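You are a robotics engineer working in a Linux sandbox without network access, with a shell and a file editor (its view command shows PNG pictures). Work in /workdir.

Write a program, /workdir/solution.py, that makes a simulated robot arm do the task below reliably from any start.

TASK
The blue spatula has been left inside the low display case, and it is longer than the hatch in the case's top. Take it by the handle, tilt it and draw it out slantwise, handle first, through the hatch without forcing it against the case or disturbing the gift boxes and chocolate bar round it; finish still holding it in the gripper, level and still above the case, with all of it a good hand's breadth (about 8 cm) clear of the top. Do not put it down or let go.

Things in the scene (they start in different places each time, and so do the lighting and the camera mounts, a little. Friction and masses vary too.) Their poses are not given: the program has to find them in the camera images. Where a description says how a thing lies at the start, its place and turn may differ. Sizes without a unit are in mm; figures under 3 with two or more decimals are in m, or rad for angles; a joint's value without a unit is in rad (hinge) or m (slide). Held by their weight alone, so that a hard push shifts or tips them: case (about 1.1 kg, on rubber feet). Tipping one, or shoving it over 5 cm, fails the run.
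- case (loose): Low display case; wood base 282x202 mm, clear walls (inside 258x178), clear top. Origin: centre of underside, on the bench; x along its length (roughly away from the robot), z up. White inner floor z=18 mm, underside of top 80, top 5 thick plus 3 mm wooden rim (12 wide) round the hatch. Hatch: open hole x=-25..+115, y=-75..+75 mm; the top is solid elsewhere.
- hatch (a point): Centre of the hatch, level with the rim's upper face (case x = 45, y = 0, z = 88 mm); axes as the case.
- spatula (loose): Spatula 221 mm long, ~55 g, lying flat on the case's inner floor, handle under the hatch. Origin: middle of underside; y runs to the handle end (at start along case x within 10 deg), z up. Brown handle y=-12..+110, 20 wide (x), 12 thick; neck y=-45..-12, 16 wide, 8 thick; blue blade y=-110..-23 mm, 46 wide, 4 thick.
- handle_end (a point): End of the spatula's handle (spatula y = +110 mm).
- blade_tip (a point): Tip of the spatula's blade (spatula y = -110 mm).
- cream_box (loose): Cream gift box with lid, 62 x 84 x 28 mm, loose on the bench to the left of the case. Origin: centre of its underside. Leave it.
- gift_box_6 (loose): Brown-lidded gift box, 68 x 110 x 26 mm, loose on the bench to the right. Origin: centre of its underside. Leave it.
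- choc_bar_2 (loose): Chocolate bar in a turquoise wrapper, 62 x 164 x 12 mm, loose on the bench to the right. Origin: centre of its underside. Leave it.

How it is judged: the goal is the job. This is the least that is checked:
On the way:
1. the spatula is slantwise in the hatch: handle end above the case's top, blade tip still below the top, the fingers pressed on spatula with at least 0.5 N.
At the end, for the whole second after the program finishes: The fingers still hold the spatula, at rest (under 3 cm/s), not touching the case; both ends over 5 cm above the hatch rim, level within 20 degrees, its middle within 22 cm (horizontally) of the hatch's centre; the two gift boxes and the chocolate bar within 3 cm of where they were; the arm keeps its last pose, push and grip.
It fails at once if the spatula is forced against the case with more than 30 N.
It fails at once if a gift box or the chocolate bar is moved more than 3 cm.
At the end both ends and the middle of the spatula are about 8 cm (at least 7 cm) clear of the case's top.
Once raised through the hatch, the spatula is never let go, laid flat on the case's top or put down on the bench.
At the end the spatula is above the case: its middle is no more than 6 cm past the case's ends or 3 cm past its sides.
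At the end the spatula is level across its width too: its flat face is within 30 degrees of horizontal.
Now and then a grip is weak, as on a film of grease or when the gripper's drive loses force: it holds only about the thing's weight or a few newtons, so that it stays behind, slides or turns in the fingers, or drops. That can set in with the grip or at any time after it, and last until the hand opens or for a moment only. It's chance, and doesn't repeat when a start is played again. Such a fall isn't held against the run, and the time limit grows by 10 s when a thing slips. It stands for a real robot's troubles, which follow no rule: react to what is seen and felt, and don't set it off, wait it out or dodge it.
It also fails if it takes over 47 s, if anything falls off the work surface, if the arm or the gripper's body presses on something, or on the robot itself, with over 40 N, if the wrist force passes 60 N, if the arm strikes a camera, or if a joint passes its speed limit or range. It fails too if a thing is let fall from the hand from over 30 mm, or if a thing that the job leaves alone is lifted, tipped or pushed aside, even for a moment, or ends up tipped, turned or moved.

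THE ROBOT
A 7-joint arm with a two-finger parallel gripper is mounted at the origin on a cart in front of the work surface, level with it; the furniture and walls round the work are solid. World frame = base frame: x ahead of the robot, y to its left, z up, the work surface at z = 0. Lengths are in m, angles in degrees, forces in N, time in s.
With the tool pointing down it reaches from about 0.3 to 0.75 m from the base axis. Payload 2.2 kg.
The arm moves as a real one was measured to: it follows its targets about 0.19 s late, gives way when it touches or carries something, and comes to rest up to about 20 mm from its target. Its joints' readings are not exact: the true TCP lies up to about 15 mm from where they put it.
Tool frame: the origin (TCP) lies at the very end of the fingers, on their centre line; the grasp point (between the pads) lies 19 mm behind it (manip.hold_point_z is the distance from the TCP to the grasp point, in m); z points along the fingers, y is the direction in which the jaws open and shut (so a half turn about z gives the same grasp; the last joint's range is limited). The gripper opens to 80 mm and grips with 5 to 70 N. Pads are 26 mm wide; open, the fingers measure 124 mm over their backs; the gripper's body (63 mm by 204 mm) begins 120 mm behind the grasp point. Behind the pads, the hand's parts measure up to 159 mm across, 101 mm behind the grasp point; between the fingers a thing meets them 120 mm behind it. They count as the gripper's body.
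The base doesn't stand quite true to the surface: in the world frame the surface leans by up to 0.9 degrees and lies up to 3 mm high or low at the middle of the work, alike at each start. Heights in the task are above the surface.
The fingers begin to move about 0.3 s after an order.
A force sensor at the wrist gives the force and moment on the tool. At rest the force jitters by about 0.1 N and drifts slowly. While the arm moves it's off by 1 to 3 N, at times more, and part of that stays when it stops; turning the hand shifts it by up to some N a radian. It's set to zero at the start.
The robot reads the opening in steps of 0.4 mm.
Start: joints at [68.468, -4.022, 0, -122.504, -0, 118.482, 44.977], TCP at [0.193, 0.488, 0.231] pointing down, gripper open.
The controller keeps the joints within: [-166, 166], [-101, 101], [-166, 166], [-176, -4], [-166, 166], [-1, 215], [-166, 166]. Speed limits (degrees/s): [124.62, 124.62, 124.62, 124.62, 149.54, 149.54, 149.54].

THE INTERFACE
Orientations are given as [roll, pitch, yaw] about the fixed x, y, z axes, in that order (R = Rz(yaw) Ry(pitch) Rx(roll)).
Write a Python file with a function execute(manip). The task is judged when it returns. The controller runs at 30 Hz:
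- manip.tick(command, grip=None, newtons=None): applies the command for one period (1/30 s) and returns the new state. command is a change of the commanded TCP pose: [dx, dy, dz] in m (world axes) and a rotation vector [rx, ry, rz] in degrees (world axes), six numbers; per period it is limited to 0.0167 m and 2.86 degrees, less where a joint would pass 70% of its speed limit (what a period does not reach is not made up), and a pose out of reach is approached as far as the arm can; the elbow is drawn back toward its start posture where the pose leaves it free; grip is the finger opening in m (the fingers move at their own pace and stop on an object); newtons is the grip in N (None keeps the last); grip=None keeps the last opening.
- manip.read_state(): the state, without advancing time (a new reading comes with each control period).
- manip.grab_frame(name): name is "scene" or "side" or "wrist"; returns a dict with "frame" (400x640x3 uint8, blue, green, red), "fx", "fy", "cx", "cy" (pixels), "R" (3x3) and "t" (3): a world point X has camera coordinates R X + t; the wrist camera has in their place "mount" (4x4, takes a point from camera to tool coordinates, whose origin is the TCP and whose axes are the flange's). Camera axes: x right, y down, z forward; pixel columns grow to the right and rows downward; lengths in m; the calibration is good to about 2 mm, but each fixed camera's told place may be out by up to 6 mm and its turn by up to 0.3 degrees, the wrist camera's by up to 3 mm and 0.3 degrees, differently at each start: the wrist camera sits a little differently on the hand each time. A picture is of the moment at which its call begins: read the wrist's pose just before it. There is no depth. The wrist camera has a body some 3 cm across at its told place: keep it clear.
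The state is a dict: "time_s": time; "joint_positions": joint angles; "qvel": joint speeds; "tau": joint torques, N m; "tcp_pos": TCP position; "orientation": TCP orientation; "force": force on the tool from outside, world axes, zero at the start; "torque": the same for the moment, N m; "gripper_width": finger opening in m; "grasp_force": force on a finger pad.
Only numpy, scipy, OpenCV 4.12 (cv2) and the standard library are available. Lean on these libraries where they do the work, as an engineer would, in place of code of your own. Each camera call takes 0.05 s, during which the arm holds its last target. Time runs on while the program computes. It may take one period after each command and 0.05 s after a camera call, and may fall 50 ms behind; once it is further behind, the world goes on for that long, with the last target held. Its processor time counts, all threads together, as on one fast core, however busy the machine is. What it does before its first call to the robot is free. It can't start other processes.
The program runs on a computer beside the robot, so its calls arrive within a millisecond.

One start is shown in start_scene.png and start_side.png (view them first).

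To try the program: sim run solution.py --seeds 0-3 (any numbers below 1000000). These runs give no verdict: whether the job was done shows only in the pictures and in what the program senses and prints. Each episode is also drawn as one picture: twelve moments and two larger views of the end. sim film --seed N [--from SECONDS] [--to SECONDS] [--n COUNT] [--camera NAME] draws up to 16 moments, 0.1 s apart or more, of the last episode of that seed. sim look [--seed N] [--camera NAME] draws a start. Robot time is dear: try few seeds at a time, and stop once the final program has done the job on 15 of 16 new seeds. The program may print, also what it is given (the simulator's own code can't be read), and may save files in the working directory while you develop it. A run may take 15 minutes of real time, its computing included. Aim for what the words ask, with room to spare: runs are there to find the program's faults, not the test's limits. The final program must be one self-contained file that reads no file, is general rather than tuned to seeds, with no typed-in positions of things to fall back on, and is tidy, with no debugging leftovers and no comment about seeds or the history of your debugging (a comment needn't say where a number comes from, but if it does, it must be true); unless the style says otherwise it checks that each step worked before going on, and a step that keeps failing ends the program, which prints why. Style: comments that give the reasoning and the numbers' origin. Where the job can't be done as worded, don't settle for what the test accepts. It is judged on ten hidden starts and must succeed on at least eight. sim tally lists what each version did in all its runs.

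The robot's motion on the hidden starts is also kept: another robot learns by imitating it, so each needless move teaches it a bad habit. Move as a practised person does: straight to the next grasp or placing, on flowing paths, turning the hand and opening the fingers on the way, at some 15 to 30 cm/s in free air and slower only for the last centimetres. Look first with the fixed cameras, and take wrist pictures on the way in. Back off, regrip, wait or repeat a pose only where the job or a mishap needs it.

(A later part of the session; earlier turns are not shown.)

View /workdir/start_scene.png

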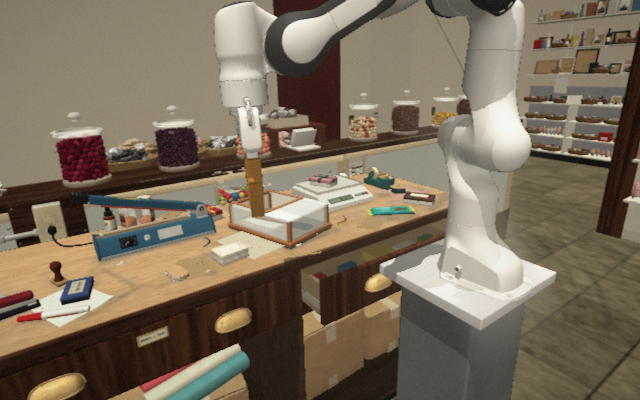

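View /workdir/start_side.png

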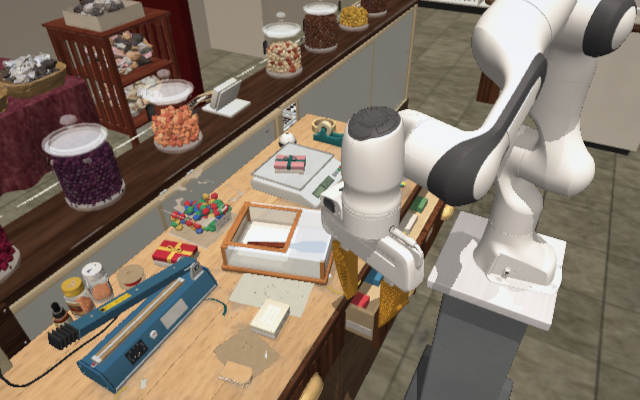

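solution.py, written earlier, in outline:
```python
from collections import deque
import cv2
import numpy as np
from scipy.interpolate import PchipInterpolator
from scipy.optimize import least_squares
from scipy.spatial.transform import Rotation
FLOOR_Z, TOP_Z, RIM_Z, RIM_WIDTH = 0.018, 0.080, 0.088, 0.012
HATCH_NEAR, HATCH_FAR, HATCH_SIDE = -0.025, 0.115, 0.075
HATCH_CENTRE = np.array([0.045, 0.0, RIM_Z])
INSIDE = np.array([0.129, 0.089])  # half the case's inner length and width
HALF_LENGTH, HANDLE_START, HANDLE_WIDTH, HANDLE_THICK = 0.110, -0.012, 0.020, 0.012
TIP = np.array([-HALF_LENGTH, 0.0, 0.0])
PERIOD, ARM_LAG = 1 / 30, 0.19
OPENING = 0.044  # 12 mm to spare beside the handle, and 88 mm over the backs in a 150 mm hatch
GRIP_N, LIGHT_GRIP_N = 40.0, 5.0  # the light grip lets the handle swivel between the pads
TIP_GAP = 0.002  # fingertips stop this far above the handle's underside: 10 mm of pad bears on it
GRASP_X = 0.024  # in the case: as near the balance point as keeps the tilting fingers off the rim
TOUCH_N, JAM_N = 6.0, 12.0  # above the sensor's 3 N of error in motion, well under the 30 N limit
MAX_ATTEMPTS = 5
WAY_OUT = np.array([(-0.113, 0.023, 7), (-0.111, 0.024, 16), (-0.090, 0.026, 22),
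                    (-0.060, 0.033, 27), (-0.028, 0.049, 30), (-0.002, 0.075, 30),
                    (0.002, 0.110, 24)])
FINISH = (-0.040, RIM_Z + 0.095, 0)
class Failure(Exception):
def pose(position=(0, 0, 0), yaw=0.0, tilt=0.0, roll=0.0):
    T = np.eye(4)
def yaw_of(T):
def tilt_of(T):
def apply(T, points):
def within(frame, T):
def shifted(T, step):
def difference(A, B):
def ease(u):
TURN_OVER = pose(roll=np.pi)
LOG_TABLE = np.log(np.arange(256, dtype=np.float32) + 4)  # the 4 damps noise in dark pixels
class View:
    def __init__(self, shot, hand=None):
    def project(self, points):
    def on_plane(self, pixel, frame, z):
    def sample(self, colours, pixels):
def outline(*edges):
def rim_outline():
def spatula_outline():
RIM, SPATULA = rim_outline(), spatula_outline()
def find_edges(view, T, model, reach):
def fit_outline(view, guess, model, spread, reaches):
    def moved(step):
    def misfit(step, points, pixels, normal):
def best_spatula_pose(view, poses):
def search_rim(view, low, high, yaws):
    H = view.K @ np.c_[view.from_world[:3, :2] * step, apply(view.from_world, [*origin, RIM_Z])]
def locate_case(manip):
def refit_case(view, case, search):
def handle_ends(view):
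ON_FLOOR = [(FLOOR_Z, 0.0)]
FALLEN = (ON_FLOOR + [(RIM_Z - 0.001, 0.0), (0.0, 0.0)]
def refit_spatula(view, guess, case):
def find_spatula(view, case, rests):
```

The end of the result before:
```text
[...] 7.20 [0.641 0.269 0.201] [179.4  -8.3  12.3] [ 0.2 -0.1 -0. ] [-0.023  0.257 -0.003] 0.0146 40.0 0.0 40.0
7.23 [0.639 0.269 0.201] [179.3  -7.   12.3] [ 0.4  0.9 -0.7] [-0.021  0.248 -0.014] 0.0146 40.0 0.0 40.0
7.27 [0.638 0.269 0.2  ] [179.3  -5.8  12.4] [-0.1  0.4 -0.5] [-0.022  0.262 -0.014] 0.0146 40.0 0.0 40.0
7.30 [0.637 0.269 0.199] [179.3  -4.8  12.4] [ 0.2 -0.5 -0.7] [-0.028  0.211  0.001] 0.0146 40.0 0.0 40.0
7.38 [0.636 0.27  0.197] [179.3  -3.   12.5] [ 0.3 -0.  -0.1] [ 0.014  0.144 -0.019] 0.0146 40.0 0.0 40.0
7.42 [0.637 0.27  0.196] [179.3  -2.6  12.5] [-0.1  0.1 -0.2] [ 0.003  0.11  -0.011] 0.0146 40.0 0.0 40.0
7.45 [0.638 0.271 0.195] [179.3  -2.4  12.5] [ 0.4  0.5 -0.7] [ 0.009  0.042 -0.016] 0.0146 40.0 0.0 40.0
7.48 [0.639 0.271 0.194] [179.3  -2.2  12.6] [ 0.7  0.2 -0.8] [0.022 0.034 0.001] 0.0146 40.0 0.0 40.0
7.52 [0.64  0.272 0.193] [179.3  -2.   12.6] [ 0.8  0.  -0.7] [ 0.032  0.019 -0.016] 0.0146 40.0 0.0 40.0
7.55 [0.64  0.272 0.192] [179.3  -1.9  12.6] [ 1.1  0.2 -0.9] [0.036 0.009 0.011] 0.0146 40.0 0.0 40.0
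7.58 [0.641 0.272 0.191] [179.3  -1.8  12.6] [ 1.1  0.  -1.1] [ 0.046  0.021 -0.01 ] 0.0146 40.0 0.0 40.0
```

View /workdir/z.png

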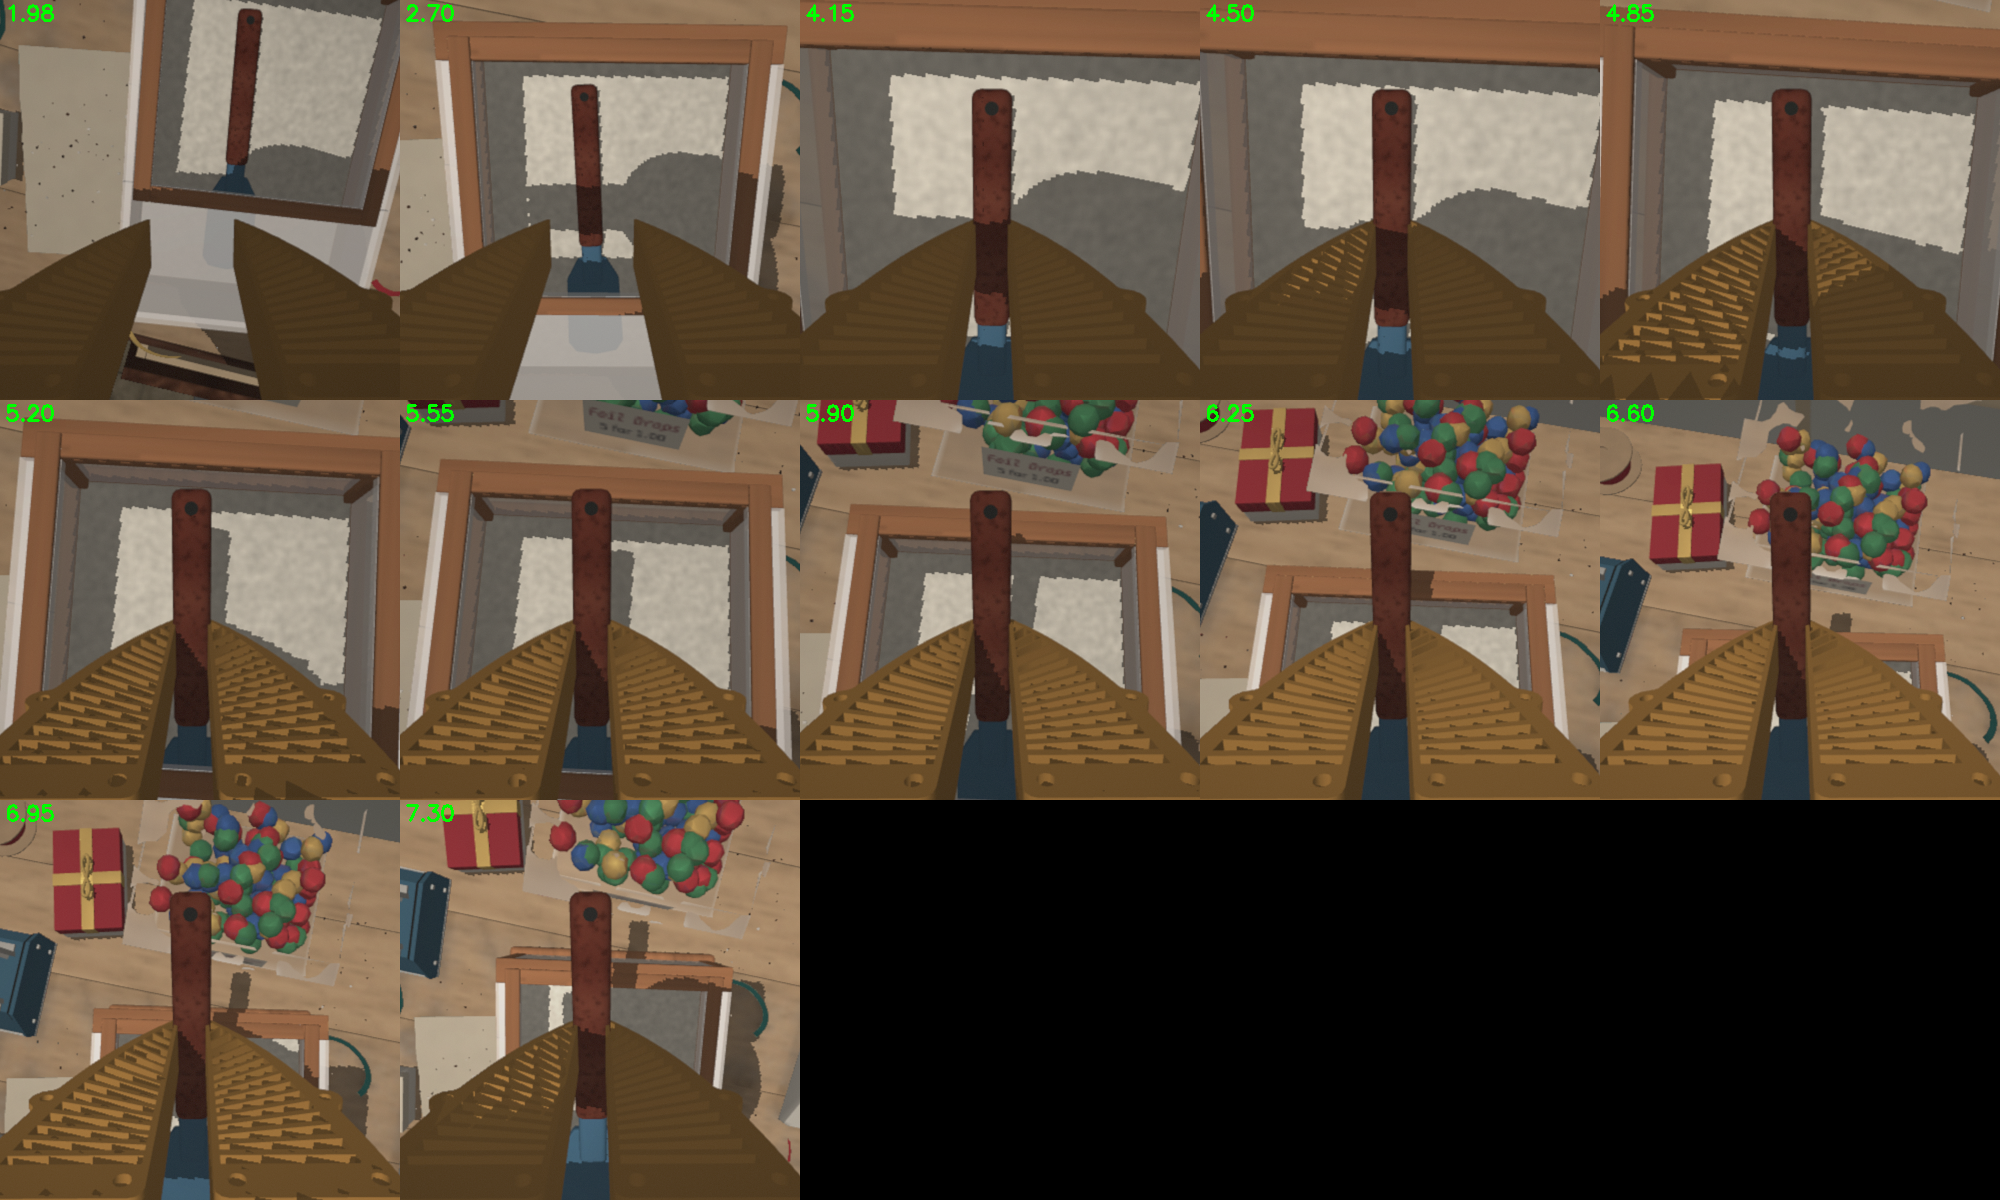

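```bash
cd /workdir; cat > trk.py <<'E'
from solution import *
import pickle,sys
np.set_printoptions(precision=1,suppress=True,linewidth=200)
H=lambda s:pose(s['tcp_pos'],np.radians(s['orientation'][2]),-np.radians(s['orientation'][1]),np.radians(s['orientation'][0]))@TURN_OVER
log,fr,end=pickle.load(open(sys.argv[1],'rb'))
T0=H(fr[0][1]);T=T0;S=[];M=[];t=[]
for st,c,g,n in log:
    T=shifted(T,np.r_[c[:3],np.radians(c[3:])]);S.append(difference(T,T0));M.append(difference(H(st),T0));t.append(st['time_s'])
S,M,t=map(np.array,(S,M,t))
tt=np.arange(0,t[-1],.005); Z=S[np.minimum(np.searchsorted(t-1/30,tt,side='right')-1,len(t)-1).clip(0)]
from scipy.signal import lfilter
best=[]
for d in np.arange(0,.25,.02):
  for tau in np.arange(.01,.25,.02):
    a=np.exp(-.005/tau);F=lfilter([1-a],[1,-a],Z,axis=0)
    P=np.array([np.interp(t-d,tt,F[:,k]) for k in range(6)]).T
    e=(M-P)[t>2]; best.append((e[:,:3].std(0).sum(),d,tau,P))
b=min(best,key=lambda x:x[0]);print(b[:3])
for i in range(50,len(t),4): print('%.2f'%t[i],S[i,:3]*1e3,(M-b[3])[i,:3]*1e3,np.degrees((M-b[3])[i,3:]))
E
python3 trk.py d/run_1799217851616.pkl;  python3 trk.py d/run_1799217858671.pkl | head -24
```

```text
(np.float64(0.013113577679357924), np.float64(0.18), np.float64(0.06999999999999999))
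1.75 [ 285.8 -223.8  -65.5] [  3.5 -15.2  -0.2] [-0.7 -0.  -1.4]
1.88 [ 308.2 -240.9  -70.6] [  0.9 -15.6  -0.2] [-0.8 -0.1 -1.2]
2.02 [ 326.6 -254.8  -74.8] [ -1.1 -14.3   0.2] [-0.9 -0.1 -1.1]
2.26 [ 341.4 -264.9  -78.4] [ -4.9 -10.3   0. ] [-1.  -0.1 -0.6]
2.39 [ 354.1 -271.4  -82.7] [-3.4 -9.5 -1.3] [-1.1 -0.1 -0.8]
2.52 [ 362.  -274.3  -93. ] [-4.8 -7.1 -0.3] [-1.1 -0.2 -0.7]
2.66 [ 366.3 -275.  -110. ] [-4.8 -7.2 -0.4] [-1.  -0.4 -0.6]
2.79 [ 368.4 -275.2 -130.6] [-4.3 -6.9 -1.2] [-1.  -0.4 -0.5]
2.98 [ 369.  -275.1 -152.5] [-3.1 -4.2 -2.3] [-1.1 -0.2 -0.4]
3.11 [ 369.2 -275.2 -174.1] [-2.5 -3.3 -4.8] [-1.3 -0.1 -0.4]
3.24 [ 369.1 -275.5 -191. ] [-1.5 -2.5 -4.5] [-1.3 -0.2 -0.3]
3.38 [ 368.6 -275.9 -200.5] [-1.4 -2.8 -3.8] [-1.3 -0.1 -0.3]
3.51 [ 367.7 -275.9 -202.8] [-1.4 -3.4 -4. ] [-1.5 -0.1 -0.3]
3.64 [ 366.9 -275.7 -202.8] [-0.7 -3.2 -3.2] [-1.5 -0.  -0.4]
3.77 [ 366.5 -275.7 -202.6] [ 0.7 -3.1 -0.7] [-1.5  0.1 -0.4]
3.91 [ 366.5 -275.7 -202.6] [ 1.9 -2.8 -0.6] [-1.3  0.1 -0.5]
4.04 [ 366.5 -275.7 -202.6] [ 2.8 -2.2 -0.7] [-1.1  0.  -0.6]
4.17 [ 366.2 -275.7 -202.4] [ 3.  -1.6 -0.7] [-1.   0.1 -0.6]
4.31 [ 365.7 -275.1 -199.8] [ 3.1 -1.6 -0.7] [-0.9  0.2 -0.7]
4.49 [ 367.8 -272.8 -193.4] [ 4.2 -1.5 -2.4] [-0.8  0.4 -0.9]
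4.62 [ 370.3 -270.4 -184.7] [ 6.3  0.8 -4. ] [-0.5  0.  -0.8]
4.81 [ 370.  -270.4 -175.2] [ 7.8  2.7 -6.8] [-0.6 -0.  -0.7]
4.94 [ 367.8 -271.6 -165.1] [ 9.   2.4 -5.8] [-0.5 -0.4 -0.5]
5.12 [ 365.1 -272.8 -155.9] [10.8  2.8 -7.1] [-0.3 -0.4 -0.4]
5.26 [ 363.5 -273.5 -146.7] [ 9.2  2.2 -7. ] [-0.3 -0.2 -0.4]
5.44 [ 367.3 -271.  -138.8] [ 9.2  4.1 -6.8] [-0.   0.  -0.3]
5.58 [ 374.3 -266.9 -131.1] [ 6.8  3.8 -6.7] [-0.2  0.4 -0.3]
5.71 [ 380.9 -263.2 -124.6] [ 6.4  4.6 -5.3] [ 0.   0.3 -0.3]
5.89 [ 388.5 -259.2 -118.4] [ 4.3  4.7 -6.6] [-0.2  0.7 -0.2]
6.03 [ 397.9 -253.9 -110.4] [ 4.1  4.4 -6.2] [-0.1  0.6 -0.2]
6.21 [ 412.2 -245.3  -97.2] [-0.3  2.5 -7.8] [-0.3  0.7 -0.2]
6.34 [ 428.  -235.7  -81.1] [-0.7  2.7 -6. ] [-0.2  0.6 -0.1]
6.53 [ 442.5 -226.6  -64.2] [ 0.7  0.4 -1.7] [-0.3 -0.1  0.5]
6.66 [ 452.6 -220.   -46. ] [ 1.4 -0.3  0.6] [-0.1 -0.6  0.8]
6.84 [ 455.4 -218.1  -36.1] [-4.9  0.  -4.2] [-1.4  1.3  1. ]
6.97 [ 455.2 -219.   -31.1] [-6.8 -0.1 -0.8] [-0.7  1.   1. ]
7.11 [ 450.1 -222.8  -29.2] [-12.7  -2.4   1.2] [-1.4  1.8  1. ]
7.29 [ 442.2 -228.4  -29.7] [-14.1  -2.8   3.7] [-0.2  1.2  1.1]
7.42 [ 438.  -231.7  -31.4] [-15.   -3.9   1.6] [-0.6  1.6  1.1]
7.61 [ 438.4 -232.   -33.1] [-7.2 -0.4 -1.4] [0.9 0.4 1.1]
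7.74 [ 437.8 -232.5  -33.8] [-2.5  1.2 -4.7] [1.1 0.  1.1]
7.92 [ 436.4 -233.1  -33.4] [-0.4  1.8 -6. ] [ 1.2 -0.1  1.1]
8.06 [ 434.7 -233.7  -32.7] [ 0.5  2.2 -5.5] [ 1.2 -0.1  1.1]
8.24 [ 433.  -234.2  -32.1] [ 2.5  2.8 -6.1] [ 1.2 -0.1  1.1]
8.38 [ 431.3 -234.8  -31.4] [ 4.   3.2 -6.7] [ 1.2 -0.1  1.1]
8.51 [ 429.6 -235.3  -30.8] [ 5.4  3.5 -7.2] [ 1.1 -0.1  1.1]
8.69 [ 427.9 -235.7  -30.2] [ 7.7  4.1 -8. ] [ 1.1 -0.1  1.1]
(np.float64(0.010465105530511958), np.float64(0.16), np.float64(0.08999999999999998))
1.75 [ 284.5 -223.9  -69.8] [  3.1 -15.8  -0.8] [-0.7 -0.  -0.3]
1.88 [ 303.3 -238.2  -74.4] [  0.8 -16.1  -0.8] [-0.9 -0.3 -0. ]
2.17 [ 318.2 -248.9  -78.2] [ -3.5 -12.2  -1. ] [-1.2 -0.4  1.2]
2.30 [ 329.3 -258.3  -82.9] [-3.5 -9.7 -1.7] [-1.2 -0.4  0.7]
2.43 [ 334.5 -265.9  -93.6] [-5.  -6.9 -0.8] [-1.1 -0.5  0.6]
2.57 [ 337.  -271.1 -111. ] [-3.6 -7.2 -0.5] [-1.  -0.6  0.8]
2.70 [ 338.2 -273.1 -131.9] [ 0.1 -7.5  0.1] [-1.  -0.7  1. ]
2.88 [ 338.6 -272.9 -153.8] [ 0.1 -6.2 -2. ] [-1.2 -0.7  1.4]
3.02 [ 338.5 -272.6 -175.5] [-1.  -5.  -4.8] [-1.4 -0.6  1.4]
3.15 [ 338.2 -272.4 -192.7] [-1.3 -3.5 -4.2] [-1.3 -0.6  1.3]
3.28 [ 337.5 -272.3 -202.5] [-1.8 -3.3 -4. ] [-1.4 -0.6  1.1]
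3.42 [ 336.7 -272.1 -205. ] [-1.9 -3.8 -4.4] [-1.6 -0.6  0.9]
3.55 [ 336.3 -271.9 -205.3] [-1.  -3.7 -2.3] [-1.6 -0.6  0.8]
3.68 [ 336.3 -271.9 -205.3] [ 0.  -3.8  0.5] [-1.6 -0.5  0.6]
3.82 [ 336.3 -271.9 -205.3] [ 0.5 -3.4  1. ] [-1.5 -0.5  0.5]
3.95 [ 336.3 -271.9 -205.3] [ 1.  -1.6  1.2] [-1.2 -0.4  0.5]
4.08 [ 336.3 -271.9 -205.3] [ 1.1 -1.3  1.2] [-1.1 -0.3  0.5]
4.22 [ 335.5 -272.2 -203.8] [ 1.2 -1.3  1.2] [-1.1 -0.2  0.4]
4.40 [ 336.1 -272.5 -198.2] [ 1.9 -0.9  0.1] [-1.2  0.   0.4]
4.53 [ 337.3 -272.5 -189.3] [ 3.4 -0.7 -1.8] [-1.1 -0.1  0.7]
4.72 [ 336.9 -272.5 -179.8] [ 7.6 -0.4 -5.9] [-1.  -0.5  0.8]
4.85 [ 334.4 -272.7 -169.6] [ 7.6  0.7 -5.7] [-1.  -0.5  0.9]
5.03 [ 331.6 -272.9 -160.4] [10.2  0.1 -5.5] [-1.1 -1.4  0.9]
```

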